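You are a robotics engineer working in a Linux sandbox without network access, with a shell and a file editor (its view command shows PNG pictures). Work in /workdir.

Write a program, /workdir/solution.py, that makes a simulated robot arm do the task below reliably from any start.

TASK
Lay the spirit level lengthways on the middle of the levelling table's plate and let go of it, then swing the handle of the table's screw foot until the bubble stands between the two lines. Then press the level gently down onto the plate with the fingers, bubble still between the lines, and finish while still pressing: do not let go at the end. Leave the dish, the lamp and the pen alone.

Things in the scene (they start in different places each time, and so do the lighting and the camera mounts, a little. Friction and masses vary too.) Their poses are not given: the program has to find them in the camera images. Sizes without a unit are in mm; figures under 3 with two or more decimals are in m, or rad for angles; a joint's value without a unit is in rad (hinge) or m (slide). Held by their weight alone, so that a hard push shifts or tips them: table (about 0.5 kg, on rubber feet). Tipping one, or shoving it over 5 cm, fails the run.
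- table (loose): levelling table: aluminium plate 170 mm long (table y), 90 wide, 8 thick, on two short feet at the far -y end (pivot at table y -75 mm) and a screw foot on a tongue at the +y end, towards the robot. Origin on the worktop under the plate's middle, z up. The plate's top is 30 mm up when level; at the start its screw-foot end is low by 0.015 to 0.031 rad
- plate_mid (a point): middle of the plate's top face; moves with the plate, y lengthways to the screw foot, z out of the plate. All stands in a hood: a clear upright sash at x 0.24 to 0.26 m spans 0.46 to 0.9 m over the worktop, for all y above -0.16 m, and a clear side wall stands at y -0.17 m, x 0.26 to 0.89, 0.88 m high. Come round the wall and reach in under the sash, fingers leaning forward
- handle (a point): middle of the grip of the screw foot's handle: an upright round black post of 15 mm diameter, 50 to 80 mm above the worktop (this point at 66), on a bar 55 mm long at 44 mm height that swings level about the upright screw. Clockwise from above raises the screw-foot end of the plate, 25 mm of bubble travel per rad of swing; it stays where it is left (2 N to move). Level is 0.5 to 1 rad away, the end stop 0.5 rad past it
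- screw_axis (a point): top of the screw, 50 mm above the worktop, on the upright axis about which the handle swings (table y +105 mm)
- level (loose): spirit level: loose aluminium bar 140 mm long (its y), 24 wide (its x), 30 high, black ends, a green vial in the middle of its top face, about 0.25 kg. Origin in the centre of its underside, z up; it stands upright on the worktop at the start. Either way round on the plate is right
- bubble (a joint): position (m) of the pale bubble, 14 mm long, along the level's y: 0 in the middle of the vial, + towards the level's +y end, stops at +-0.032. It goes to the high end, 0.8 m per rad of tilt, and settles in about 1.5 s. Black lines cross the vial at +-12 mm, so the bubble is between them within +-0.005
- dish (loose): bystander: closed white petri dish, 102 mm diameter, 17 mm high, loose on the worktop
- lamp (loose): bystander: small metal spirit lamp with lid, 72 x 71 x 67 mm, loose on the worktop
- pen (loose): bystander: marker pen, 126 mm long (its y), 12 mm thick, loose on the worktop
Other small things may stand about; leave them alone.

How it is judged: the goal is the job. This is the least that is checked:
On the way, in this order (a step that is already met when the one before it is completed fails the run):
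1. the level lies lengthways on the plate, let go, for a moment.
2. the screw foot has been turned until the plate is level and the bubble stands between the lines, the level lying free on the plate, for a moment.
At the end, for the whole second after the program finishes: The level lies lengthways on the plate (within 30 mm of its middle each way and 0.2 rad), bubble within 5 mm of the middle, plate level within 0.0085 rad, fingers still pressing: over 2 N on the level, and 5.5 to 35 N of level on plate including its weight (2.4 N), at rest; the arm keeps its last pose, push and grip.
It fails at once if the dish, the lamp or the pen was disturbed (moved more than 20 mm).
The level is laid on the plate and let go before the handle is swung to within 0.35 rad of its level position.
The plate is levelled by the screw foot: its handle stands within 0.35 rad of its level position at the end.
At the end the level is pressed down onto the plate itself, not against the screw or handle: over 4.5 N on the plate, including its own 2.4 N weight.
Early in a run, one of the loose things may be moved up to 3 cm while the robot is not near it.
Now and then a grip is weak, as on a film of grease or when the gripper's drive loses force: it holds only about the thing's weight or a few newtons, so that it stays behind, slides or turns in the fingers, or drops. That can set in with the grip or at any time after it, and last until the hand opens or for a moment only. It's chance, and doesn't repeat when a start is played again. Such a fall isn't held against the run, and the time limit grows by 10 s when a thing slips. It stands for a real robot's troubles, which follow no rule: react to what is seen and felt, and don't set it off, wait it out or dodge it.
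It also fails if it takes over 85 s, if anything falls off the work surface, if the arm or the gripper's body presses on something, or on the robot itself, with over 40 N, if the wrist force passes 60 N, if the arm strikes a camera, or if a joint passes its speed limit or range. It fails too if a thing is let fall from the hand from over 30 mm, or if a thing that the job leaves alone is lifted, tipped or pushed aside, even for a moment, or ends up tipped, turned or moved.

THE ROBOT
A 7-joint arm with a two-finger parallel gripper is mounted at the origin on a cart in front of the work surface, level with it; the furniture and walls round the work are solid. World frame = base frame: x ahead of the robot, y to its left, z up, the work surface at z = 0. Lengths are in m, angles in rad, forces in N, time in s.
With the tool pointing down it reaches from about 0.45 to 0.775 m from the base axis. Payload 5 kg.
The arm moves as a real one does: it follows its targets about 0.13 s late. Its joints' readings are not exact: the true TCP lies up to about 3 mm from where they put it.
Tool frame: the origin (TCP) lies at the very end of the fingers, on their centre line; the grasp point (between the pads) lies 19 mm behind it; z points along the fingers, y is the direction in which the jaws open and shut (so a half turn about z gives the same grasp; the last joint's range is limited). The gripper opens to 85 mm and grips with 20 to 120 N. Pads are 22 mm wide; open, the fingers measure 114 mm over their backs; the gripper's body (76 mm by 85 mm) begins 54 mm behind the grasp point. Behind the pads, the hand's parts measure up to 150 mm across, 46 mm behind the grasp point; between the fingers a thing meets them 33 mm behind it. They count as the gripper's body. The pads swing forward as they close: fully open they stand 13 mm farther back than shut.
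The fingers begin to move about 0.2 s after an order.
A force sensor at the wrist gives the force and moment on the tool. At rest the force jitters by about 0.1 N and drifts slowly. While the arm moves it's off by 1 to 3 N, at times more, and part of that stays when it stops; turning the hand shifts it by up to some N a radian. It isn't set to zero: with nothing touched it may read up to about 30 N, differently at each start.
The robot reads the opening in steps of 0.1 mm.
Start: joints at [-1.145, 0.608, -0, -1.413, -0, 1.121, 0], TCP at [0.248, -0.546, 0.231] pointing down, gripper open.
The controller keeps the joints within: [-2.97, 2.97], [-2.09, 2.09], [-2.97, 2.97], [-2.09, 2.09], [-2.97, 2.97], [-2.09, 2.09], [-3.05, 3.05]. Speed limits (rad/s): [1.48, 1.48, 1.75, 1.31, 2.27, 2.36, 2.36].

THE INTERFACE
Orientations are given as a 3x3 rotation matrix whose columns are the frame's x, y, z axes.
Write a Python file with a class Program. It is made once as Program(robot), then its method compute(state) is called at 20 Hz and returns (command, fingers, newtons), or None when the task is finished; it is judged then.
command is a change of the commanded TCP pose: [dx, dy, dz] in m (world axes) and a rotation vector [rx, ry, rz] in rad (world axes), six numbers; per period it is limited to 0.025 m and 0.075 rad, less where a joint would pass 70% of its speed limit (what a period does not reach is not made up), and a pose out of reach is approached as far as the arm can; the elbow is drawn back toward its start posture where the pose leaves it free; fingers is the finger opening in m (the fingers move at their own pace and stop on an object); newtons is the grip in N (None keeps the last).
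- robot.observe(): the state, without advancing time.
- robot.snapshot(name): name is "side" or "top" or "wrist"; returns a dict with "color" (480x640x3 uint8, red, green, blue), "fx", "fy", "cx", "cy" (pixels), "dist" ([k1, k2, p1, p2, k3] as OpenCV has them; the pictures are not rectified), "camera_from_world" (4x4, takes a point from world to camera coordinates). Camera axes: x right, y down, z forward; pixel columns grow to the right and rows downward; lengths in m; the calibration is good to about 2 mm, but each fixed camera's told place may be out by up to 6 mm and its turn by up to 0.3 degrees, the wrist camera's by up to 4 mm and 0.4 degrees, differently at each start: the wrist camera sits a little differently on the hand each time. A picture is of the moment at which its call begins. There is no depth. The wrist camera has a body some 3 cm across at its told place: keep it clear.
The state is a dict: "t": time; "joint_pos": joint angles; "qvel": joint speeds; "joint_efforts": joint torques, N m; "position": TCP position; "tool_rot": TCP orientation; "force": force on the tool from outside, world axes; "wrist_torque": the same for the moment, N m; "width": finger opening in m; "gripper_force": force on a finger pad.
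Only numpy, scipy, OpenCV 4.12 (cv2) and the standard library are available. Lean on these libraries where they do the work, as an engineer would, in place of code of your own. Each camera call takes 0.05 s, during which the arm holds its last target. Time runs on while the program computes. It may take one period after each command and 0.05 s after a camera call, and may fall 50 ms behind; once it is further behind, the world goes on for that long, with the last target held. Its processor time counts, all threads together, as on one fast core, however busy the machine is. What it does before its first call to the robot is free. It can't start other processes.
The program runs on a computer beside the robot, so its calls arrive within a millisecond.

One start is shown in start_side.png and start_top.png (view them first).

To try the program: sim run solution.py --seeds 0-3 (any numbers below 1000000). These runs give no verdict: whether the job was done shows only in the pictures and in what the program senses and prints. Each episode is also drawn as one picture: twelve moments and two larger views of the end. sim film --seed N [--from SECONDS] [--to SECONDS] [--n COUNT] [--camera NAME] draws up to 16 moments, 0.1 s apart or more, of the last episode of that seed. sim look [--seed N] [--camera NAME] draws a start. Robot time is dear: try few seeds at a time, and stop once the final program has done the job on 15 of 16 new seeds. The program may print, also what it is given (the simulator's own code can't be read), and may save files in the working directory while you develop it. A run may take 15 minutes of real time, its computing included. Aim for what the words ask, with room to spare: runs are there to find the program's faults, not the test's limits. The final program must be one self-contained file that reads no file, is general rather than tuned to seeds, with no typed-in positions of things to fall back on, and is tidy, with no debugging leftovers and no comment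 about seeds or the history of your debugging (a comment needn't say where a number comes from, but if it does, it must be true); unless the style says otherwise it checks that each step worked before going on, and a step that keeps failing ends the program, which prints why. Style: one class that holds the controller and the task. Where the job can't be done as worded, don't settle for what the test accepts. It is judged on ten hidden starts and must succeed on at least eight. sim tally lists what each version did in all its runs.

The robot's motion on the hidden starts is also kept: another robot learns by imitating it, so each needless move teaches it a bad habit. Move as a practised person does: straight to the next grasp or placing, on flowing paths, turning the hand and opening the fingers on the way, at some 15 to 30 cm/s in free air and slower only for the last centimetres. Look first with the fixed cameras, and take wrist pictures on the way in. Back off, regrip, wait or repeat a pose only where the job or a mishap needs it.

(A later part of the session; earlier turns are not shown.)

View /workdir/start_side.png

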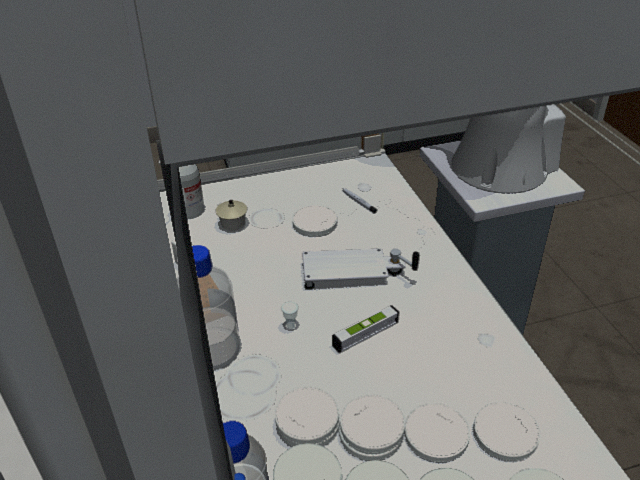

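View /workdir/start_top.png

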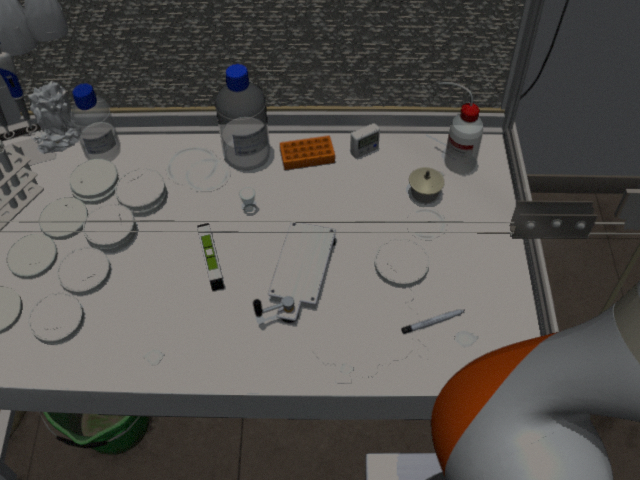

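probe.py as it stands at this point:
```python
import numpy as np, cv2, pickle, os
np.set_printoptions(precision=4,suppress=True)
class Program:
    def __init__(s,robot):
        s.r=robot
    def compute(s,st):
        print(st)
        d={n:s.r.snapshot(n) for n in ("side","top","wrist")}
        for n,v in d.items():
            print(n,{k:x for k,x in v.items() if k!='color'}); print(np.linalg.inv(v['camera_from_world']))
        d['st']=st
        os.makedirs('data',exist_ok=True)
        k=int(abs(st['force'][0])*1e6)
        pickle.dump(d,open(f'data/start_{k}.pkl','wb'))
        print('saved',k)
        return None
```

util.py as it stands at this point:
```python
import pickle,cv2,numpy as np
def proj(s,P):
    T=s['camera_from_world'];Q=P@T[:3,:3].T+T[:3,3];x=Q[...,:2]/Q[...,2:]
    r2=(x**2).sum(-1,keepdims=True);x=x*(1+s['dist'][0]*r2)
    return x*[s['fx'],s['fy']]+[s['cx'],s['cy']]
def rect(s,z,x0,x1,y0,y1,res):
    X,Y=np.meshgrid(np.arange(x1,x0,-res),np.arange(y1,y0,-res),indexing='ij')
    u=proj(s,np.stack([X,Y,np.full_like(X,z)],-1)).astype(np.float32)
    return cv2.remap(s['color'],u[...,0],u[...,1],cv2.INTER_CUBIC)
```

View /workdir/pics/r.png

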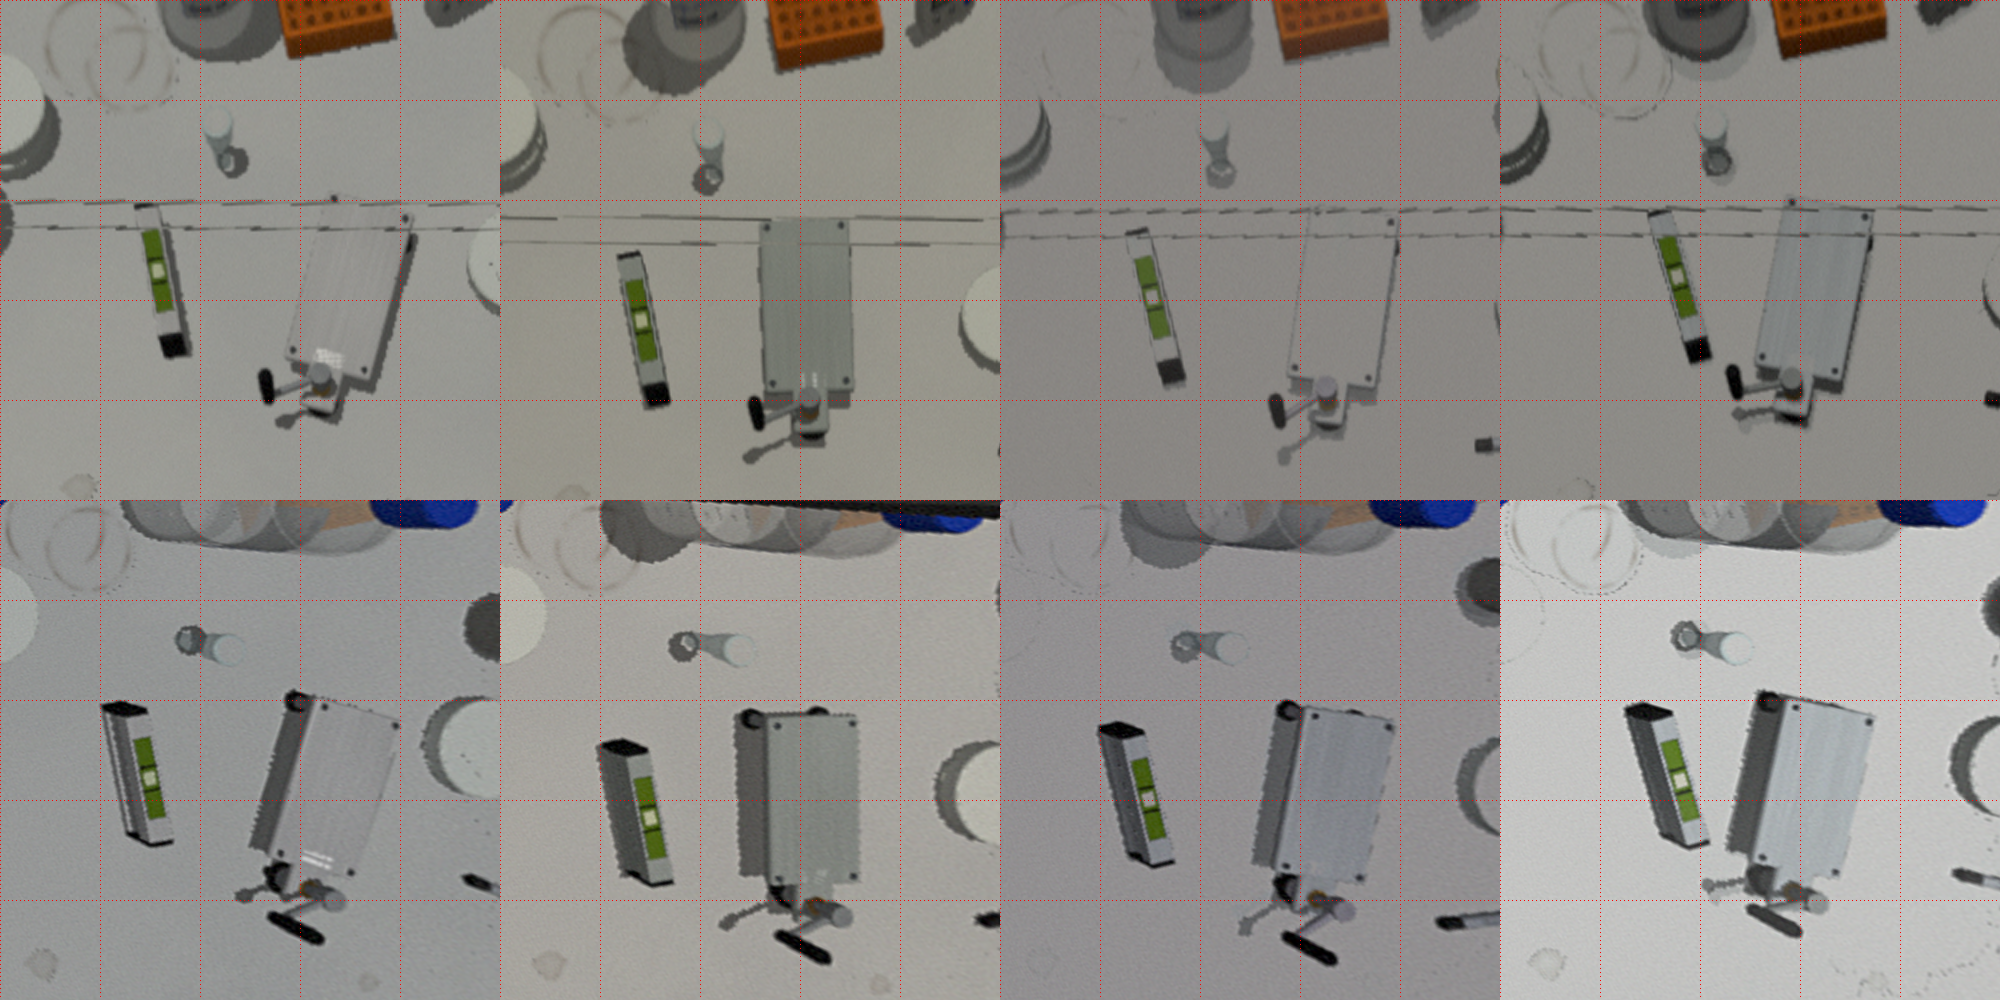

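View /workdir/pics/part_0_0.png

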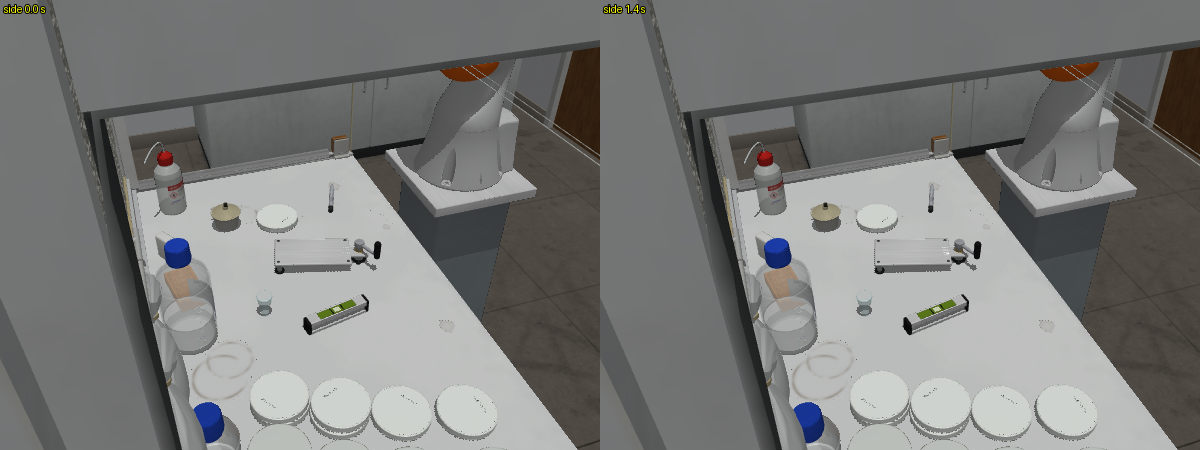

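```bash
cd /workdir; cat > probe2.py <<'E'
import numpy as np, pickle
from scipy.spatial.transform import Rotation as Rot
class Program:
    def __init__(s,robot):
        s.r=robot; s.log=[]; s.g=s.run()
    def run(s):
        p=s.st['position'].copy()
        for i in range(25): yield np.array([0,0,0.003,0,0,0.04])
        for i in range(30): yield np.zeros(6)
        p[2]+=.075
        for i in range(25):
            q=Rot.from_rotvec([0,0,-0.02]).apply(p); yield np.r_[q-p,0,0,-0.06]; p=q
        for i in range(30): yield np.zeros(6)
        for i in range(20): yield np.array([0,0.003,0.003,0,0.035,0])
        for i in range(50): yield np.zeros(6)
    def compute(s,st):
        s.st=st
        c=next(s.g,None)
        if c is None:
            pickle.dump(s.log,open('data/ns.pkl','wb')); return None
        s.log.append((st,c))
        return c,0.085,40
E
sim run probe2.py --seeds 0; python3 -c "
import pickle,numpy as np
np.set_printoptions(precision=4,suppress=True,linewidth=200)
for st,c in pickle.load(open('data/ns.pkl','rb'))[::4]: print(round(st['t'],2),st['joint_pos'],st['position'],st['force'].round(1))"
```

```text
seed 0: ran (10.3 s)
  peaks (forces smoothed over 0.04 s; joint_speed as a share of its limit): {'wrist_N': 3.18, 'joint_speed': 0.32}
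seed 0 drawn, picture: /workdir/pics/film_9_0.png
1 run
0.0 [-1.145   0.6078  0.     -1.4132 -0.      1.1206  0.    ] [ 0.2478 -0.5464  0.2313] [ 3.   5.7 -9.6]
0.2 [-1.1547  0.6026  0.0148 -1.4078 -0.0093  1.1315 -0.0633] [ 0.2478 -0.5464  0.2364] [ 1.9  6.3 -9.9]
0.4 [-1.1751  0.5914  0.0458 -1.3951 -0.0278  1.1558 -0.203 ] [ 0.2478 -0.5464  0.248 ] [ 0.9  5.9 -9.2]
0.6 [-1.1945  0.5807  0.0757 -1.3811 -0.0448  1.1815 -0.3509] [ 0.2479 -0.5464  0.2599] [-0.3  5.6 -9.7]
0.8 [-1.2123  0.5708  0.1032 -1.3662 -0.0595  1.2077 -0.5009] [ 0.2478 -0.5464  0.2719] [-1.4  5.6 -9.8]
1.0 [-1.2284  0.5617  0.1285 -1.3503 -0.0723  1.2342 -0.6523] [ 0.2478 -0.5464  0.2839] [ -2.    5.  -10.1]
1.2 [-1.243   0.5534  0.1515 -1.3335 -0.0834  1.2609 -0.805 ] [ 0.2478 -0.5464  0.2959] [-2.6  4.8 -9.9]
1.4 [-1.2512  0.5472  0.165  -1.3199 -0.0892  1.2815 -0.9235] [ 0.2479 -0.5465  0.3052] [-3.6  4.2 -9.5]
1.6 [-1.2454  0.546   0.1559 -1.3183 -0.0841  1.2836 -0.942 ] [ 0.2478 -0.5464  0.3063] [-3.9  3.8 -9.8]
1.8 [-1.2382  0.5454  0.1447 -1.3182 -0.0781  1.2835 -0.947 ] [ 0.2478 -0.5464  0.3063] [-3.8  3.6 -9.7]
2.0 [-1.2314  0.5449  0.1341 -1.3182 -0.0724  1.2832 -0.951 ] [ 0.2478 -0.5464  0.3063] [-3.8  3.5 -9.6]
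2.2 [-1.2251  0.5445  0.1243 -1.3182 -0.0671  1.283  -0.9546] [ 0.2478 -0.5464  0.3063] [-3.9  3.6 -9.7]
2.4 [-1.2193  0.5441  0.1153 -1.3182 -0.0621  1.2828 -0.9579] [ 0.2478 -0.5464  0.3063] [-3.8  3.8 -9.7]
2.6 [-1.2139  0.5438  0.1069 -1.3182 -0.0576  1.2826 -0.961 ] [ 0.2478 -0.5464  0.3063] [-3.8  3.7 -9.7]
2.8 [-1.2091  0.5435  0.0988 -1.3182 -0.0532  1.2824 -0.9628] [ 0.2476 -0.5465  0.3063] [-0.9  4.8 -9.9]
3.0 [-1.2319  0.5424  0.0534 -1.3182 -0.0287  1.2818 -0.8749] [ 0.2189 -0.5586  0.3063] [-3.   3.1 -9.2]
3.2 [-1.2711  0.542  -0.0075 -1.3182  0.004   1.2816 -0.7408] [ 0.1744 -0.5741  0.3063] [-1.7  4.6 -9.7]
3.4 [-1.3139  0.5426 -0.065  -1.3182  0.035   1.2819 -0.602 ] [ 0.128  -0.5862  0.3063] [-0.2  5.1 -9.1]
3.6 [-1.3596  0.5443 -0.1183 -1.3182  0.0638  1.2828 -0.4616] [ 0.0808 -0.5945  0.3063] [  1.4   5.8 -10.5]
3.8 [-1.4079  0.5467 -0.1677 -1.3182  0.0906  1.2842 -0.3197] [ 0.033  -0.5991  0.3063] [ 4.2  5.  -9.2]
4.0 [-1.4587  0.5496 -0.2135 -1.3182  0.1156  1.2859 -0.1766] [-0.015  -0.5998  0.3063] [ 4.7  5.1 -9.9]
4.2 [-1.4935  0.5508 -0.2306 -1.3182  0.1247  1.2865 -0.0924] [-0.0425 -0.5985  0.3063] [ 5.5  4.2 -9.4]
4.4 [-1.5059  0.5497 -0.2162 -1.3182  0.117   1.286  -0.0797] [-0.0444 -0.5983  0.3063] [ 6.1  4.2 -9.6]
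4.6 [-1.516   0.5486 -0.2006 -1.3182  0.1085  1.2853 -0.0735] [-0.0445 -0.5983  0.3063] [ 6.4  4.3 -9.7]
4.8 [-1.5253  0.5477 -0.186  -1.3182  0.1006  1.2848 -0.0681] [-0.0445 -0.5983  0.3063] [ 6.4  4.2 -9.8]
5.0 [-1.534   0.5469 -0.1725 -1.3182  0.0932  1.2843 -0.0631] [-0.0445 -0.5983  0.3063] [ 6.3  4.2 -9.7]
5.2 [-1.542   0.5461 -0.1599 -1.3182  0.0863  1.2839 -0.0585] [-0.0445 -0.5983  0.3063] [ 6.2  4.2 -9.9]
5.4 [-1.5495  0.5456 -0.1483 -1.3182  0.08    1.2836 -0.0542] [-0.0445 -0.5984  0.3063] [ 6.3  4.3 -9.8]
5.6 [-1.5488  0.542  -0.1413 -1.3213  0.0639  1.2826 -0.0423] [-0.0449 -0.5973  0.3071] [  4.3   3.4 -10.4]
5.8 [-1.4733  0.5122 -0.1651 -1.3501 -0.047   1.2812  0.0411] [-0.0445 -0.5873  0.3167] [  6.4   4.  -10. ]
6.0 [-1.3798  0.4857 -0.1952 -1.3828 -0.1803  1.2918  0.1424] [-0.0444 -0.5754  0.3286] [  6.7   4.6 -10.2]
6.2 [-1.2871  0.4696 -0.2236 -1.4141 -0.3121  1.3165  0.2424] [-0.0445 -0.5634  0.3406] [  5.6   4.1 -11. ]
6.4 [-1.1983  0.4635 -0.2497 -1.4447 -0.4375  1.3535  0.3368] [-0.0445 -0.5514  0.3525] [  5.1   4.2 -12.2]
6.6 [-1.121   0.466  -0.2722 -1.473  -0.5452  1.3957  0.4166] [-0.0443 -0.5405  0.3636] [  6.1   4.7 -12.7]
6.8 [-1.1054  0.467  -0.2779 -1.4786 -0.5657  1.4044  0.4319] [-0.0444 -0.5385  0.3661] [  4.7   4.3 -12.4]
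7.0 [-1.1039  0.4672 -0.2793 -1.479  -0.5665  1.4048  0.4325] [-0.0445 -0.5384  0.3663] [  4.6   4.5 -12.5]
7.2 [-1.1031  0.4672 -0.2804 -1.479  -0.5661  1.4046  0.4322] [-0.0445 -0.5383  0.3663] [  4.6   4.4 -12.6]
7.4 [-1.1024  0.4673 -0.2814 -1.479  -0.5657  1.4044  0.4319] [-0.0445 -0.5383  0.3663] [  4.6   4.2 -12.5]
7.6 [-1.1017  0.4674 -0.2824 -1.479  -0.5653  1.4043  0.4317] [-0.0445 -0.5383  0.3663] [  4.6   4.2 -12.5]
7.8 [-1.1011  0.4675 -0.2832 -1.479  -0.565   1.4041  0.4314] [-0.0445 -0.5383  0.3663] [  4.7   4.4 -12.6]
8.0 [-1.1006  0.4676 -0.2841 -1.479  -0.5646  1.4039  0.4312] [-0.0445 -0.5383  0.3663] [  4.6   4.4 -12.5]
8.2 [-1.1001  0.4677 -0.2848 -1.479  -0.5644  1.4038  0.4309] [-0.0445 -0.5383  0.3663] [  4.7   4.2 -12.6]
8.4 [-1.0995  0.4677 -0.2855 -1.479  -0.564   1.4037  0.4307] [-0.0445 -0.5383  0.3663] [  4.6   4.2 -12.6]
8.6 [-1.0991  0.4678 -0.2862 -1.479  -0.5638  1.4036  0.4305] [-0.0445 -0.5383  0.3663] [  4.6   4.3 -12.4]
8.8 [-1.0986  0.4678 -0.2868 -1.479  -0.5635  1.4034  0.4304] [-0.0445 -0.5383  0.3663] [  4.7   4.2 -12.5]
```

```bash
cd /workdir; cat > kin.py <<'E'
import numpy as np
from scipy.spatial.transform import Rotation as Rot
Q0=np.array([-1.145,0.6078,0,-1.4132,0,1.1206,0])
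LIM=np.array([2.97,2.09,2.97,2.09,2.97,2.09,3.05]); VM=np.array([1.48,1.48,1.75,1.31,2.27,2.36,2.36])
def qm(w,x,y,z): return Rot.from_quat([x,y,z,w]).as_matrix()
OFF=[((0,0,.1575),np.eye(3)),((0,0,.2025),qm(0,0,1,1)),((0,.2045,0),qm(0,0,1,1)),((0,0,.2155),qm(1,1,0,0)),((0,.1845,0),qm(0,0,1,1)),((0,0,.2155),qm(1,1,0,0)),((0,.081,0),qm(0,0,1,1))]
OFF=[(np.array(a,float),b) for a,b in OFF]
def rz(a):
    c,s=np.cos(a),np.sin(a);return np.array([[c,-s,0],[s,c,0],[0,0,1]])
TL=0.2183; RT=np.eye(3)
def frames(q):
    p=np.zeros(3);R=np.eye(3);F=[]
    for (o,M),a in zip(OFF,q):
        p=p+R@o;R=R@M@rz(a);F.append((p,R))
    F.append((p+R[:,2]*TL,R@RT));return F
def jac(F):
    p=F[-1][0];Z=np.array([R[:,2] for o,R in F[:7]]);O=np.array([o for o,R in F[:7]])
    return np.vstack([np.cross(Z,p-O).T,Z.T])
E
cat > fit.py <<'E'
from kin import *
import pickle
np.set_printoptions(precision=4,suppress=True,linewidth=200)
L=pickle.load(open('data/ns.pkl','rb'))
for st,c in L[::40]:
    F=frames(st['joint_pos']);print(F[-1][0]-st['position'],(F[-1][1].T@st['tool_rot']).ravel())
A=[];b=[]
for i in range(len(L)-2):
    if all(not L[j][1].any() for j in range(max(0,i-10),i+2)):
        q=L[i][0]['joint_pos'];n=np.linalg.svd(jac(frames(q)))[2][-1]; n*=np.sign(n[2])
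        A.append(n*(Q0-L[i+2][0]['joint_pos']));b.append(n@(L[i+1][0]['joint_pos']-q))
A=np.array(A);b=np.array(b);print(A[::8],b[::8]);w=np.linalg.lstsq(A,b,rcond=None)[0];print(w,np.std(A@w-b))
for m in ([2,4],[1,2,3,4,5],[1,2,3,4]):
    w=np.linalg.lstsq(A[:,m],b,rcond=None)[0];print(m,w,np.std(A[:,m]@w-b))
E
python3 fit.py
```

```text
[-0.      0.      0.0001] [-1. -0.  0.  0. -1.  0.  0.  0.  1.]
[0.     0.     0.0001] [-1. -0. -0.  0. -1.  0. -0.  0.  1.]
[ 0.     -0.      0.0001] [-1. -0.  0.  0. -1.  0.  0.  0.  1.]
[ 0.     -0.      0.0001] [-1. -0.  0.  0. -1.  0.  0.  0.  1.]
[ 0.0001 -0.      0.0001] [-1. -0.  0.  0. -1.  0.  0.  0.  1.]
[[-0.0432  0.0023 -0.1046  0.     -0.0306 -0.0034  0.2564]
 [-0.0372  0.002  -0.0899 -0.     -0.0262 -0.0029  0.258 ]
 [-0.0321  0.0017 -0.0773 -0.     -0.0225 -0.0025  0.2594]
 [-0.1798 -0.0028  0.1343 -0.      0.0396  0.0044  0.0181]
 [-0.1881 -0.0025  0.1155  0.      0.0339  0.0037  0.0155]
 [ 0.0219 -0.0095  0.2099  0.     -0.1735 -0.0392 -0.0952]
 [ 0.0226 -0.0096  0.2113 -0.     -0.1734 -0.0392 -0.0952]
 [ 0.0232 -0.0096  0.2125 -0.     -0.1733 -0.0391 -0.0952]
 [ 0.0238 -0.0097  0.2136 -0.     -0.1732 -0.039  -0.0952]
 [ 0.0242 -0.0097  0.2146 -0.     -0.1732 -0.039  -0.0952]] [-0.0038 -0.0032 -0.0028  0.0048  0.0042 -0.0003 -0.0003 -0.0002 -0.0002 -0.0002]
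[-0.0002  0.0157  0.0273  0.      0.0252  0.0401 -0.0001] 1.6604905831482396e-05
[2, 4] [0.0261 0.0335] 1.7045408186511657e-05
[1, 2, 3, 4, 5] [-0.1011  0.0235  0.      0.0338  0.0097] 1.6640957933177493e-05
[1, 2, 3, 4] [-0.109   0.023   0.      0.0359] 1.6654090498664332e-05
```

```bash
cd /workdir; which gcc g++ cc; python3 -c "import numba" ; python3 -c "import matplotlib"; cat >> kin.py <<'E'
RT=rz(np.pi); TL=0.2184
# conservative sphere cover of the links: link index, centre, radius
SP=[(0,(0,0,0),.08),(0,(0,-.025,.0425),.08),(0,(0,-.045,.1025),.075),
(1,(0,0,-.01),.095),(1,(0,0,.045),.09),(1,(0,.04,.054),.078),(1,(0,.09,.04),.073),(1,(0,.13,.02),.073),(1,(0,.18,0),.075),
(2,(0,0,.0355),.075),(2,(0,.023,.0855),.068),(2,(0,.048,.1255),.063),(2,(0,.056,.1755),.068),(2,(0,.045,.2155),.075),(2,(0,0,.2155),.075),
(3,(0,.01,.046),.078),(3,(0,.06,.052),.068),(3,(0,.12,.034),.073),(3,(0,.184,0),.075),
(4,(0,0,.0335),.075),(4,(0,.031,.0755),.06),(4,(0,.06,.1155),.05),(4,(0,.065,.1655),.05),(4,(0,.065,.1855),.047),
(5,(0,0,-.059),.055),(5,(0,-.03,.011),.065),(5,(0,0,0),.08),(6,(0,0,0),.06),
(7,(0,0,-.15),.05),(7,(0,0,-.105),.052),(7,(.077,0,-.142),.03),(7,(0,.045,-.065),.035),(7,(0,-.045,-.065),.035),(7,(0,.045,-.02),.02),(7,(0,-.045,-.02),.02)]
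SL=np.array([s[0] for s in SP]);SC=np.array([s[1] for s in SP],float);SR=np.array([s[2] for s in SP])
def spheres(F):
    P=np.array([f[0] for f in F]);R=np.array([f[1] for f in F])
    return P[SL]+np.einsum('nij,nj->ni',R[SL],SC)
def boxd(C,lo,hi):
    d=np.maximum(np.array(lo)-C,C-np.array(hi));return np.linalg.norm(np.maximum(d,0),axis=-1)+np.minimum(d.max(-1),0)
def hood(C):
    return np.minimum(boxd(C,(.24,-.18,.46),(.26,2,1.5)),boxd(C,(.24,-.19,0),(.89,-.15,1.5)))-SR
W=np.array([0,1,1,1,1,1,0.])
def step(q,p,R,k=0.027):
    q1=q.copy()
    for it in range(3):
        F=frames(q1);J=jac(F);e=np.r_[p-F[-1][0],Rot.from_matrix(R@F[-1][1].T).as_rotvec()]
        Ji=J.T@np.linalg.inv(J@J.T+1e-6*np.eye(6));dq=Ji@e
        if it==0: z=k*W*(Q0-q1);dq+=z-Ji@(J@z)
        q1=q1+dq
    return q1
def tool(head,lean):
    return rz(head)@Rot.from_rotvec([0,-lean,0]).as_matrix()@np.diag([1.,-1,-1])
def settle(p,R,q=None):
    q=np.array([1.0,.9,0,-1.8,0,.3,0]) if q is None else q
    F=frames(q);p0,R0=F[-1];rv=Rot.from_matrix(R@R0.T).as_rotvec()
    for s in np.linspace(0,1,30): q=step(q,p0+(p-p0)*s,Rot.from_rotvec(rv*s).as_matrix()@R0,.1)
    for i in range(60): q=step(q,p,R,.4)
    return q
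E
cat > eq.py <<'E'
from kin import *
np.set_printoptions(precision=2,suppress=True,linewidth=200)
q00=np.array([.8,.9,0,-1.4,0,.9,0])
for name,p,heads in (('level',(.5,.44,.012),(0,.3)),('plate',(.51,.28,.04),(0.05,-.15,-.3)),('handle',(.39,.335,.065),(0,-.4,-.8,-1.2,-1.57))):
  for h in heads:
    for lean in (0,20,30,40,50,60,70):
        q=settle(np.array(p),tool(h,np.radians(lean)),q00);F=frames(q);d=hood(spheres(F))
        print(name,h,lean,q,'clr %.3f'%d.min(),SL[d.argmin()],'elbow',F[3][0])
E
python3 eq.py
```

```text
level 0 0 [ 0.72  1.04 -0.   -1.24  0.    0.86  0.72] clr -0.077 2 elbow [0.27 0.24 0.57]
level 0 20 [ 0.98  0.96 -0.22 -1.51 -0.19  0.46  1.04] clr -0.068 3 elbow [0.19 0.29 0.6 ]
level 0 30 [ 1.21  1.01 -0.44 -1.61 -0.25  0.29  1.24] clr -0.053 3 elbow [0.13 0.33 0.58]
level 0 40 [ 1.45  1.14 -0.69 -1.67 -0.19  0.16  1.4 ] clr 0.018 3 elbow [0.05 0.38 0.54]
level 0 50 [ 1.66  1.33 -0.89 -1.71 -0.13  0.08  1.56] clr 0.093 4 elbow [-0.03  0.41  0.46]
level 0 60 [ 1.81  1.55 -1.03 -1.71 -0.14  0.08  1.82] clr 0.154 4 elbow [-0.1   0.41  0.37]
level 0 70 [ 1.92  1.75 -1.1  -1.67 -0.32  0.16  2.2 ] clr 0.156 1 elbow [-0.14  0.39  0.28]
level 0.3 0 [ 0.72  1.04 -0.   -1.24  0.    0.86  0.42] clr -0.077 2 elbow [0.27 0.24 0.57]
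level 0.3 20 [ 0.91  0.93 -0.17 -1.58 -0.11  0.34  0.63] clr -0.082 3 elbow [0.21 0.27 0.61]
level 0.3 30 [ 1.11  0.95 -0.38 -1.7  -0.06  0.09  0.72] clr -0.071 3 elbow [0.15 0.31 0.6 ]
level 0.3 40 [ 1.31  1.04 -0.56 -1.8   0.12 -0.14  0.71] clr -0.018 3 elbow [0.09 0.35 0.57]
level 0.3 50 [ 1.48  1.18 -0.69 -1.86  0.3  -0.33  0.73] clr 0.032 3 elbow [0.04 0.39 0.52]
level 0.3 60 [ 1.64  1.38 -0.82 -1.88  0.46 -0.44  0.85] clr 0.107 3 elbow [-0.03  0.41  0.44]
level 0.3 70 [ 1.86  1.7  -1.   -1.86  0.59 -0.41  1.13] clr 0.156 1 elbow [-0.12  0.4   0.3 ]
plate 0.05 0 [ 0.5   0.85 -0.   -1.56  0.    0.73  0.45] clr -0.080 2 elbow [0.28 0.15 0.64]
plate 0.05 20 [ 0.78  0.77 -0.23 -1.85 -0.11  0.24  0.69] clr -0.078 3 elbow [0.21 0.2  0.66]
plate 0.05 30 [ 1.02  0.82 -0.46 -1.96  0.   -0.    0.71] clr -0.082 3 elbow [0.16 0.26 0.65]
plate 0.05 40 [ 1.22  0.93 -0.62 -2.05  0.18 -0.22  0.71] clr -0.043 3 elbow [0.11 0.32 0.61]
plate 0.05 50 [ 1.4   1.1  -0.74 -2.1   0.32 -0.4   0.8 ] clr 0.016 3 elbow [0.06 0.37 0.55]
plate 0.05 60 [ 1.61  1.35 -0.87 -2.11  0.42 -0.48  1.02] clr 0.093 3 elbow [-0.02  0.41  0.45]
plate 0.05 70 [ 1.86  1.73 -1.01 -2.09  0.46 -0.39  1.4 ] clr 0.156 1 elbow [-0.12  0.4   0.29]
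plate -0.15 0 [ 0.5   0.85 -0.   -1.56  0.    0.73  0.65] clr -0.080 2 elbow [0.28 0.15 0.64]
plate -0.15 20 [ 0.84  0.79 -0.28 -1.81 -0.18  0.32  0.98] clr -0.070 3 elbow [0.2  0.22 0.65]
plate -0.15 30 [ 1.13  0.87 -0.55 -1.91 -0.12  0.13  1.09] clr -0.076 3 elbow [0.14 0.29 0.63]
plate -0.15 40 [ 1.38  1.03 -0.76 -1.97  0.02 -0.02  1.15] clr -0.014 3 elbow [0.07 0.35 0.58]
plate -0.15 50 [ 1.58  1.24 -0.91 -2.    0.12 -0.1   1.29] clr 0.059 4 elbow [-0.01  0.4   0.5 ]
plate -0.15 60 [ 1.76  1.5  -1.02 -2.01  0.14 -0.1   1.55] clr 0.123 4 elbow [-0.08  0.41  0.39]
plate -0.15 70 [ 1.92  1.77 -1.1  -1.97  0.04 -0.02  1.92] clr 0.156 1 elbow [-0.14  0.39  0.28]
plate -0.3 0 [ 0.5   0.85 -0.   -1.56  0.    0.73  0.8 ] clr -0.080 2 elbow [0.28 0.15 0.64]
plate -0.3 20 [ 0.86  0.81 -0.29 -1.78 -0.22  0.39  1.18] clr -0.069 3 elbow [0.2  0.23 0.65]
plate -0.3 30 [ 1.14  0.89 -0.54 -1.85 -0.25  0.25  1.36] clr -0.078 3 elbow [0.14 0.3  0.63]
plate -0.3 40 [ 1.4   1.05 -0.77 -1.9  -0.18  0.14  1.49] clr -0.012 3 elbow [0.06 0.36 0.57]
plate -0.3 50 [ 1.6   1.25 -0.92 -1.92 -0.14  0.1   1.67] clr 0.058 4 elbow [-0.01  0.4   0.49]
plate -0.3 60 [ 1.74  1.47 -1.01 -1.91 -0.2   0.12  1.93] clr 0.121 4 elbow [-0.07  0.41  0.4 ]
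plate -0.3 70 [ 1.84  1.64 -1.03 -1.87 -0.4   0.22  2.29] clr 0.156 1 elbow [-0.11  0.4   0.33]
handle 0 0 [ 0.71  0.7  -0.   -1.79  0.    0.66  0.71] clr -0.078 3 elbow [0.21 0.18 0.68]
handle 0 20 [ 1.15  0.67 -0.35 -2.   -0.21  0.28  1.08] clr -0.070 4 elbow [0.11 0.24 0.69]
handle 0 30 [ 1.48  0.78 -0.65 -2.08 -0.12  0.11  1.17] clr -0.025 4 elbow [0.03 0.29 0.66]
handle 0 40 [ 1.74  0.96 -0.84 -2.14  0.01 -0.01  1.25] clr 0.032 4 elbow [-0.06  0.34  0.6 ]
handle 0 50 [ 1.94  1.19 -0.96 -2.16  0.08 -0.07  1.41] clr 0.093 4 elbow [-0.14  0.36  0.52]
handle 0 60 [ 2.12  1.45 -1.03 -2.16  0.07 -0.05  1.68] clr 0.154 4 elbow [-0.22  0.36  0.41]
handle 0 70 [ 2.26  1.69 -1.05 -2.12 -0.05  0.04  2.03] clr 0.158 1 elbow [-0.26  0.32  0.31]
handle -0.4 0 [ 0.71  0.7  -0.   -1.79  0.    0.66  1.11] clr -0.078 3 elbow [0.21 0.18 0.68]
handle -0.4 20 [ 1.14  0.71 -0.3  -1.9  -0.31  0.49  1.59] clr -0.061 4 elbow [0.11 0.25 0.68]
handle -0.4 30 [ 1.38  0.78 -0.47 -1.93 -0.45  0.46  1.84] clr -0.031 4 elbow [0.06 0.29 0.66]
handle -0.4 40 [ 1.56  0.89 -0.6  -1.93 -0.57  0.47  2.08] clr 0.009 4 elbow [0.   0.33 0.62]
handle -0.4 50 [ 1.67  1.   -0.63 -1.92 -0.72  0.55  2.33] clr 0.064 4 elbow [-0.04  0.35  0.59]
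handle -0.4 60 [ 1.72  1.1  -0.59 -1.88 -0.86  0.68  2.55] clr 0.119 4 elbow [-0.05  0.37  0.55]
handle -0.4 70 [ 1.76  1.21 -0.58 -1.83 -0.91  0.82  2.67] clr 0.153 3 elbow [-0.07  0.39  0.51]
handle -0.8 0 [ 0.71  0.7  -0.   -1.79  0.    0.66  1.51] clr -0.078 3 elbow [0.21 0.18 0.68]
handle -0.8 20 [ 1.08  0.75 -0.23 -1.77 -0.3   0.7   1.94] clr -0.070 4 elbow [0.14 0.25 0.67]
handle -0.8 30 [ 1.23  0.82 -0.31 -1.74 -0.42  0.77  2.12] clr -0.050 4 elbow [0.1  0.29 0.65]
handle -0.8 40 [ 1.34  0.91 -0.36 -1.7  -0.5   0.87  2.27] clr -0.018 4 elbow [0.08 0.32 0.62]
handle -0.8 50 [ 1.43  1.01 -0.4  -1.64 -0.57  0.98  2.37] clr 0.026 4 elbow [0.05 0.35 0.58]
handle -0.8 60 [ 1.49  1.12 -0.43 -1.57 -0.6   1.1   2.44] clr 0.053 3 elbow [0.03 0.38 0.54]
handle -0.8 70 [ 1.54  1.24 -0.46 -1.49 -0.63  1.22  2.49] clr 0.078 3 elbow [0.01 0.4  0.5 ]
handle -1.2 0 [ 0.71  0.7  -0.   -1.79  0.    0.66  1.91] clr -0.078 3 elbow [0.21 0.18 0.68]
handle -1.2 20 [ 1.01  0.8  -0.17 -1.65 -0.24  0.88  2.24] clr -0.085 3 elbow [0.16 0.26 0.65]
handle -1.2 30 [ 1.11  0.89 -0.22 -1.56 -0.31  1.02  2.35] clr -0.076 4 elbow [0.15 0.29 0.62]
handle -1.2 40 [ 1.19  0.99 -0.26 -1.47 -0.36  1.16  2.41] clr -0.053 3 elbow [0.13 0.32 0.59]
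handle -1.2 50 [ 1.25  1.1  -0.3  -1.36 -0.4   1.31  2.45] clr -0.038 3 elbow [0.12 0.35 0.55]
handle -1.2 60 [ 1.29  1.21 -0.34 -1.25 -0.44  1.46  2.47] clr -0.018 3 elbow [0.11 0.38 0.51]
handle -1.2 70 [ 1.32  1.34 -0.37 -1.14 -0.47  1.6   2.47] clr 0.003 3 elbow [0.1  0.4  0.46]
handle -1.57 0 [ 0.71  0.7  -0.   -1.79  0.    0.66  2.28] clr -0.078 3 elbow [0.21 0.18 0.68]
handle -1.57 20 [ 0.92  0.85 -0.12 -1.55 -0.17  1.02  2.51] clr -0.070 3 elbow [0.19 0.25 0.64]
handle -1.57 30 [ 0.99  0.95 -0.16 -1.42 -0.21  1.2   2.56] clr -0.071 3 elbow [0.19 0.29 0.61]
handle -1.57 40 [ 1.04  1.06 -0.19 -1.27 -0.25  1.39  2.59] clr -0.071 3 elbow [0.18 0.32 0.57]
handle -1.57 50 [ 1.08  1.18 -0.22 -1.13 -0.28  1.57  2.6 ] clr -0.072 3 elbow [0.18 0.34 0.52]
handle -1.57 60 [ 1.11  1.31 -0.26 -0.97 -0.31  1.76  2.58] clr -0.063 3 elbow [0.18 0.36 0.47]
handle -1.57 70 [ 1.12  1.45 -0.3  -0.81 -0.35  1.94  2.55] clr -0.032 3 elbow [0.18 0.38 0.41]
which: no gcc in (/usr/local/sbin:/usr/local/bin:/usr/sbin:/usr/bin:/sbin:/bin)
which: no g++ in (/usr/local/sbin:/usr/local/bin:/usr/sbin:/usr/bin:/sbin:/bin)
which: no cc in (/usr/local/sbin:/usr/local/bin:/usr/sbin:/usr/bin:/sbin:/bin)
Traceback (most recent call last):
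  File "<string>", line 1, in <module>
    import numba
ModuleNotFoundError: No module named 'numba'
Traceback (most recent call last):
  File "<string>", line 1, in <module>
    import matplotlib
ModuleNotFoundError: No module named 'matplotlib'
```

```bash
cd /workdir; cat > eq2.py <<'E'
from kin import *
np.set_printoptions(precision=2,suppress=True,linewidth=200)
q00=np.array([1.6-np.pi,-1.4,np.pi-1.0,-1.9,0,.3,1.3])
for name,p,heads in (('level',(.51,.44,.02),(0,.3)),('plate',(.51,.28,.05),(0.05,-.3)),('handle',(.39,.335,.065),(0,-.4,-.8))):
  for h in heads:
    for lean in (0,15,25,35,45,55):
        q=settle(np.array(p),tool(h,np.radians(lean)),q00);F=frames(q);d=hood(spheres(F))
        print(name,h,lean,q,'clr %.3f'%d.min(),SL[d.argmin()],'elbow',F[3][0])
E
python3 eq2.py; sim run probe.py --seeds 8-19 | grep -E "saved" | awk '{print $2}' | (i=8; while read k; do mv data/start_$k.pkl data/s$i.pkl; i=$((i+1)); done); ls data
```

```text
level 0 0 [-1.94 -1.3   2.12 -1.21  1.09  1.18  0.17] clr -0.062 3 elbow [0.15 0.38 0.47]
level 0 15 [-1.78 -1.24  2.15 -1.43  1.05  0.82  0.18] clr -0.037 3 elbow [0.08 0.39 0.5 ]
level 0 25 [-1.71 -1.2   2.21 -1.54  0.99  0.56  0.24] clr -0.014 3 elbow [0.05 0.39 0.51]
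level 0 35 [-1.7  -1.14  2.37 -1.63  0.55  0.26  0.64] clr 0.001 3 elbow [0.05 0.38 0.53]
level 0 45 [-1.58 -1.23  2.31 -1.68  0.16  0.12  1.16] clr 0.053 3 elbow [0.  0.4 0.5]
level 0 55 [-1.42 -1.43  2.17 -1.7   0.03  0.07  1.51] clr 0.114 4 elbow [-0.06  0.41  0.42]
level 0.3 0 [-1.94 -1.3   2.12 -1.21  1.09  1.18 -0.13] clr -0.062 3 elbow [0.15 0.38 0.47]
level 0.3 15 [-1.8  -1.21  2.17 -1.48  1.17  0.8  -0.25] clr -0.043 3 elbow [0.09 0.38 0.51]
level 0.3 25 [-1.72 -1.2   2.18 -1.62  1.35  0.57 -0.4 ] clr -0.017 3 elbow [0.06 0.39 0.51]
level 0.3 35 [-1.95 -0.98  2.67 -1.74 -0.03 -0.01  0.74] clr -0.054 3 elbow [0.13 0.32 0.59]
level 0.3 45 [-1.66 -1.17  2.36 -1.82 -0.29 -0.23  1.3 ] clr 0.027 3 elbow [0.04 0.38 0.52]
level 0.3 55 [-1.46 -1.41  2.18 -1.86 -0.07 -0.36  1.4 ] clr 0.112 4 elbow [-0.05  0.41  0.43]
plate 0.05 0 [-2.02 -1.13  2.13 -1.56  1.06  1.07 -0.23] clr -0.061 3 elbow [0.16 0.34 0.54]
plate 0.05 15 [-1.88 -1.06  2.14 -1.79  1.2   0.72 -0.34] clr -0.076 3 elbow [0.11 0.35 0.57]
plate 0.05 25 [-1.76 -1.1   2.09 -1.91  1.5   0.57 -0.54] clr -0.045 3 elbow [0.07 0.37 0.55]
plate 0.05 35 [-1.97 -0.86  2.54 -2.01 -0.24 -0.1   1.05] clr -0.064 4 elbow [0.12 0.29 0.63]
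plate 0.05 45 [-1.69 -1.09  2.28 -2.08 -0.22 -0.3   1.31] clr 0.012 4 elbow [0.04 0.37 0.55]
plate 0.05 55 [-1.5  -1.34  2.17 -2.12 -0.   -0.4   1.39] clr 0.082 4 elbow [-0.03  0.41  0.46]
plate -0.3 0 [-2.02 -1.13  2.13 -1.56  1.06  1.07  0.12] clr -0.061 3 elbow [0.16 0.34 0.54]
plate -0.3 15 [-1.86 -1.08  2.14 -1.73  1.03  0.73  0.18] clr -0.073 3 elbow [0.11 0.35 0.56]
plate -0.3 25 [-1.79 -1.04  2.22 -1.82  0.91  0.47  0.32] clr -0.057 3 elbow [0.08 0.35 0.57]
plate -0.3 35 [-1.77 -1.01  2.34 -1.88  0.4   0.21  0.87] clr -0.036 4 elbow [0.07 0.35 0.58]
plate -0.3 45 [-1.61 -1.15  2.25 -1.92  0.12  0.12  1.3 ] clr 0.024 4 elbow [0.02 0.38 0.53]
plate -0.3 55 [-1.45 -1.35  2.15 -1.93  0.02  0.11  1.6 ] clr 0.082 4 elbow [-0.05  0.41  0.45]
handle 0 0 [-1.72 -1.02  2.11 -1.79  1.05  1.   -0.06] clr -0.072 4 elbow [0.05 0.35 0.58]
handle 0 15 [-1.56 -0.97  2.12 -1.96  1.1   0.65 -0.04] clr -0.016 4 elbow [-0.    0.35  0.6 ]
handle 0 25 [-1.59 -0.84  2.33 -2.05  0.84  0.27  0.22] clr 0.001 4 elbow [0.01 0.31 0.64]
handle 0 35 [-1.51 -0.86  2.38 -2.12  0.09  0.05  1.07] clr 0.004 4 elbow [-0.02  0.32  0.63]
handle 0 45 [-1.29 -1.07  2.23 -2.16 -0.03 -0.05  1.41] clr 0.064 4 elbow [-0.1   0.35  0.56]
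handle 0 55 [-1.1  -1.32  2.14 -2.16  0.   -0.07  1.62] clr 0.123 4 elbow [-0.18  0.36  0.46]
handle -0.4 0 [-1.72 -1.02  2.11 -1.79  1.05  1.    0.34] clr -0.072 4 elbow [0.05 0.35 0.58]
handle -0.4 15 [-1.55 -1.    2.12 -1.88  0.92  0.72  0.55] clr -0.023 4 elbow [-0.01  0.35  0.59]
handle -0.4 25 [-1.46 -1.01  2.15 -1.92  0.72  0.55  0.8 ] clr 0.000 4 elbow [-0.04  0.35  0.58]
handle -0.4 35 [-1.36 -1.07  2.17 -1.93  0.47  0.45  1.14] clr 0.027 4 elbow [-0.08  0.36  0.56]
handle -0.4 45 [-1.26 -1.18  2.15 -1.93  0.27  0.43  1.44] clr 0.067 4 elbow [-0.12  0.37  0.52]
handle -0.4 55 [-1.16 -1.33  2.12 -1.9   0.12  0.47  1.7 ] clr 0.113 4 elbow [-0.16  0.37  0.46]
handle -0.8 0 [-1.72 -1.02  2.11 -1.79  1.05  1.    0.74] clr -0.072 4 elbow [0.05 0.35 0.58]
handle -0.8 15 [-1.57 -1.06  2.1  -1.78  0.83  0.86  1.03] clr -0.031 4 elbow [-0.    0.37  0.57]
handle -0.8 25 [-1.48 -1.11  2.09 -1.76  0.66  0.82  1.25] clr -0.003 4 elbow [-0.04  0.38  0.55]
handle -0.8 35 [-1.4  -1.2   2.08 -1.72  0.51  0.83  1.45] clr 0.020 4 elbow [-0.07  0.39  0.51]
handle -0.8 45 [-1.33 -1.31  2.07 -1.67  0.38  0.88  1.63] clr 0.055 4 elbow [-0.1   0.39  0.47]
handle -0.8 55 [-1.29 -1.42  2.05 -1.61  0.29  0.95  1.77] clr 0.098 4 elbow [-0.12  0.4   0.42]
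ns.pkl
s0.pkl
s1.pkl
s10.pkl
s11.pkl
s12.pkl
s13.pkl
s14.pkl
s15.pkl
s16.pkl
s17.pkl
s18.pkl
s19.pkl
s2.pkl
s3.pkl
s4.pkl
s5.pkl
s6.pkl
s7.pkl
s8.pkl
s9.pkl
```

```bash
cd /workdir; cat > per.py <<'E'
from util import *
import time
def back(s,uv,z):
    K=np.array([[s['fx'],0,s['cx']],[0,s['fy'],s['cy']],[0,0,1]])
    n=cv2.undistortPoints(np.asarray(uv,float).reshape(-1,1,2),K,s['dist']).reshape(-1,2)
    T=np.linalg.inv(s['camera_from_world']);d=np.c_[n,np.ones(len(n))]@T[:3,:3].T
    return T[:3,3]+d*((z-T[2,3])/d[:,2])[:,None]
def plan(s,z,c,half,res):
    ax=[np.arange(-h,h+res/2,res) for h in half]
    X,Y=np.meshgrid(c[0]+ax[0],c[1]+ax[1],indexing='ij');P=np.stack([X,Y,np.full_like(X,z)],-1)
    u=proj(s,P).astype(np.float32);return cv2.remap(s['color'],u[...,0],u[...,1],cv2.INTER_LINEAR),P
def dots(s):
    im,P=plan(s,.028,(.52,.3),(.22,.3),.0015)
    g=cv2.GaussianBlur(np.log(cv2.cvtColor(im,cv2.COLOR_RGB2GRAY).astype(np.float32)+10),(0,0),1.5)
    a=cv2.Sobel(g,-1,2,0);b=cv2.Sobel(g,-1,0,2);c=cv2.Sobel(g,-1,1,1)
    r=(a+b)/2-np.hypot((a-b)/2,c)
    m=(r==cv2.dilate(r,np.ones((5,5))))&(r>.03)
    return P[m][:,:2],r[m],im,m
if __name__=='__main__':
  for i in range(20):
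    d=pickle.load(open(f'data/s{i}.pkl','rb'));out=[]
    for c in('top','side'):
        s=d[c];t=time.time();p,r,im,m=dots(s)
        D=p[None]-p[:,None];L=np.linalg.norm(D,axis=-1)
        I,J=np.nonzero((abs(L-.154)<.006)&(D[...,0]>.1));best=(0,)
        for a,b in zip(I,J):
            u=D[a,b]/L[a,b];v=np.array([-u[1],u[0]])
            for sg in(1,-1):
                C=np.array([p[a],p[b],p[a]+sg*v*.074,p[b]+sg*v*.074]);e=np.linalg.norm(C[:,None]-p,axis=-1);k=e.argmin(1);e=e.min(1)
                sc=(np.minimum(r[k],.12)*np.exp(-(e/.005)**2)).sum()
                if sc>best[0]:best=(sc,C.mean(0),np.arctan2(u[1],u[0]),r[k],e*1e3,L[a,b],np.linalg.norm(p[k[0]]-p[k[2]]))
        hsv=cv2.cvtColor(im,cv2.COLOR_RGB2HSV);g=cv2.inRange(hsv,(28,110,30),(55,255,255))
        pts=np.argwhere(g)*.0015+[.3,0];u=np.linalg.svd(pts-pts.mean(0),full_matrices=False)[2][0]
        print(i,c,len(p),'%.2f'%best[0],best[1].round(3),round(best[2],2),best[3].round(2),best[4].round(0),np.round(best[5:],4),'| level',pts.mean(0).round(3),round(np.arctan(u[1]/u[0]),2),np.ptp(pts@u).round(3),'%.0fms'%((time.time()-t)*1e3))
E
python3 per.py
```

```text
0 top 153 0.48 [0.516 0.251] -0.26 [0.28 0.29 0.27 0.29] [0. 0. 1. 1.] [0.1568 0.0746] | level [0.53  0.443] 0.19 0.08 32ms
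0 side 143 0.45 [0.51  0.262] -0.29 [0.31 0.35 0.35 0.32] [0. 0. 2. 2.] [0.1533 0.0731] | level [0.522 0.451] 0.2 0.08 26ms
1 top 158 0.47 [0.496 0.293] 0.04 [0.24 0.2  0.25 0.23] [0. 0. 0. 1.] [0.1561 0.0736] | level [0.48  0.459] 0.19 0.08 25ms
1 side 174 0.45 [0.499 0.285] 0.01 [0.19 0.32 0.29 0.28] [0. 0. 1. 2.] [0.1515 0.075 ] | level [0.482 0.45 ] 0.19 0.081 30ms
2 top 145 0.48 [0.489 0.256] -0.24 [0.26 0.27 0.27 0.18] [0. 0. 0. 0.] [0.1575 0.0742] | level [0.517 0.429] 0.09 0.08 23ms
2 side 164 0.43 [0.493 0.269] -0.27 [0.31 0.31 0.27 0.3 ] [0. 0. 2. 3.] [0.1525 0.0728] | level [0.518 0.438] 0.09 0.079 31ms
3 top 174 0.46 [0.469 0.248] -0.08 [0.29 0.28 0.26 0.29] [0. 0. 2. 0.] [0.155  0.0722] | level [0.486 0.436] 0.26 0.08 27ms
3 side 195 0.48 [0.464 0.246] -0.11 [0.29 0.34 0.3  0.33] [0. 0. 0. 0.] [0.1539 0.0739] | level [0.483 0.436] 0.26 0.081 34ms
4 top 138 0.47 [0.527 0.263] -0.24 [0.29 0.26 0.27 0.24] [0. 0. 1. 0.] [0.1546 0.0728] | level [0.473 0.449] 0.3 0.079 22ms
4 side 137 0.45 [0.539 0.267] -0.27 [0.2  0.25 0.29 0.3 ] [0. 0. 2. 2.] [0.1525 0.0728] | level [0.482 0.451] 0.31 0.078 22ms
5 top 129 0.46 [0.523 0.277] -0.18 [0.29 0.21 0.25 0.25] [0. 0. 1. 2.] [0.1556 0.0747] | level [0.478 0.434] 0.01 0.078 19ms
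5 side 211 0.45 [0.525 0.279] -0.2 [0.32 0.33 0.33 0.32] [0. 0. 1. 2.] [0.1544 0.0733] | level [0.481 0.435] 0.02 0.08 36ms
6 top 134 0.47 [0.506 0.258] -0.14 [0.2  0.23 0.23 0.12] [0. 0. 1. 0.] [0.1561 0.0728] | level [0.503 0.448] 0.24 0.079 22ms
6 side 153 0.41 [0.502 0.263] -0.19 [0.32 0.38 0.28 0.31] [0. 0. 2. 4.] [0.1512 0.073 ] | level [0.501 0.452] 0.23 0.08 25ms
7 top 172 0.47 [0.513 0.287] -0.19 [0.31 0.28 0.28 0.25] [0. 0. 1. 1.] [0.1574 0.075 ] | level [0.524 0.423] 0.28 0.081 26ms
7 side 180 0.45 [0.51  0.285] -0.22 [0.28 0.37 0.26 0.34] [0. 0. 1. 3.] [0.1536 0.0735] | level [0.521 0.42 ] 0.28 0.08 33ms
8 top 140 0.47 [0.487 0.286] -0.02 [0.31 0.29 0.3  0.29] [0. 0. 0. 1.] [0.156  0.0735] | level [0.482 0.435] 0.04 0.079 21ms
8 side 192 0.45 [0.482 0.276] -0.05 [0.23 0.26 0.27 0.32] [0. 0. 1. 2.] [0.1532 0.0751] | level [0.477 0.425] 0.03 0.08 33ms
9 top 176 0.47 [0.538 0.254] -0.02 [0.26 0.27 0.26 0.27] [0. 0. 1. 1.] [0.156 0.075] | level [0.533 0.456] 0.01 0.08 30ms
9 side 176 0.47 [0.536 0.266] -0.04 [0.22 0.25 0.22 0.31] [0. 0. 0. 1.] [0.1516 0.0736] | level [0.528 0.463] 0.02 0.078 30ms
10 top 136 0.47 [0.536 0.251] -0.22 [0.2  0.21 0.23 0.24] [0. 0. 1. 0.] [0.1568 0.0753] | level [0.462 0.448] 0.15 0.078 22ms
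10 side 127 0.40 [0.539 0.259] -0.25 [0.21 0.2  0.22 0.22] [0. 0. 3. 3.] [0.1532 0.0735] | level [0.461 0.454] 0.15 0.079 20ms
11 top 184 0.47 [0.462 0.264] -0.26 [0.21 0.29 0.25 0.25] [0. 0. 1. 1.] [0.1535 0.0731] | level [0.516 0.422] 0.33 0.08 29ms
11 side 127 0.43 [0.479 0.258] -0.28 [0.24 0.23 0.23 0.21] [0. 0. 2. 3.] [0.1547 0.0746] | level [0.532 0.418] 0.34 0.078 21ms
12 top 171 0.47 [0.481 0.288] -0.21 [0.29 0.31 0.27 0.21] [0. 0. 1. 1.] [0.1551 0.0735] | level [0.47  0.448] 0.31 0.08 24ms
12 side 205 0.47 [0.481 0.286] -0.23 [0.31 0.34 0.36 0.36] [0. 0. 0. 1.] [0.1539 0.0739] | level [0.468 0.445] 0.32 0.08 34ms
13 top 142 0.47 [0.537 0.284] -0.18 [0.25 0.23 0.25 0.24] [0. 0. 1. 1.] [0.1571 0.0733] | level [0.531 0.446] 0.32 0.076 25ms
13 side 206 0.47 [0.523 0.277] -0.2 [0.34 0.34 0.3  0.33] [0. 0. 1. 1.] [0.1544 0.0733] | level [0.52 0.44] 0.32 0.08 37ms
14 top 120 0.47 [0.525 0.267] 0.01 [0.26 0.17 0.29 0.17] [0. 0. 1. 1.] [0.1545 0.0735] | level [0.492 0.459] 0.17 0.08 18ms
14 side 185 0.46 [0.534 0.257] -0.02 [0.29 0.32 0.3  0.33] [0. 0. 2. 2.] [0.1515 0.0735] | level [0.499 0.449] 0.17 0.08 35ms
15 top 115 0.47 [0.515 0.285] -0.25 [0.25 0.15 0.22 0.19] [0. 0. 1. 1.] [0.1564 0.0728] | level [0.462 0.452] 0.16 0.078 18ms
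15 side 205 0.45 [0.513 0.285] -0.28 [0.34 0.32 0.33 0.34] [0. 0. 2. 1.] [0.1529 0.0742] | level [0.458 0.452] 0.16 0.08 26ms
16 top 169 0.47 [0.504 0.258] -0.14 [0.3  0.2  0.28 0.26] [0. 0. 1. 0.] [0.1561 0.0745] | level [0.45  0.451] 0.01 0.078 29ms
16 side 225 0.45 [0.508 0.257] -0.19 [0.31 0.38 0.35 0.32] [0. 0. 2. 2.] [0.1527 0.073 ] | level [0.455 0.45 ] 0.01 0.08 34ms
17 top 149 0.47 [0.522 0.25 ] -0.15 [0.25 0.23 0.23 0.24] [0. 0. 1. 1.] [0.1564 0.0742] | level [0.475 0.439] 0.25 0.079 21ms
17 side 174 0.45 [0.524 0.237] -0.17 [0.33 0.31 0.36 0.37] [0. 0. 1. 2.] [0.1554 0.0745] | level [0.476 0.429] 0.25 0.081 29ms
18 top 165 0.46 [0.491 0.28 ] -0.24 [0.26 0.25 0.26 0.25] [0. 0. 0. 2.] [0.1575 0.0742] | level [0.494 0.449] 0.16 0.079 24ms
18 side 175 0.37 [0.495 0.282] -0.28 [0.31 0.31 0.33 0.3 ] [0. 0. 4. 4.] [0.1529 0.0724] | level [0.495 0.45 ] 0.17 0.08 32ms
19 top 126 0.48 [0.496 0.295] -0.24 [0.26 0.24 0.24 0.21] [0. 0. 0. 0.] [0.1561 0.0742] | level [0.509 0.459] 0.12 0.078 22ms
19 side 168 0.46 [0.501 0.288] -0.27 [0.35 0.35 0.34 0.34] [0. 0. 2. 2.] [0.1539 0.0728] | level [0.515 0.452] 0.11 0.08 28ms
```

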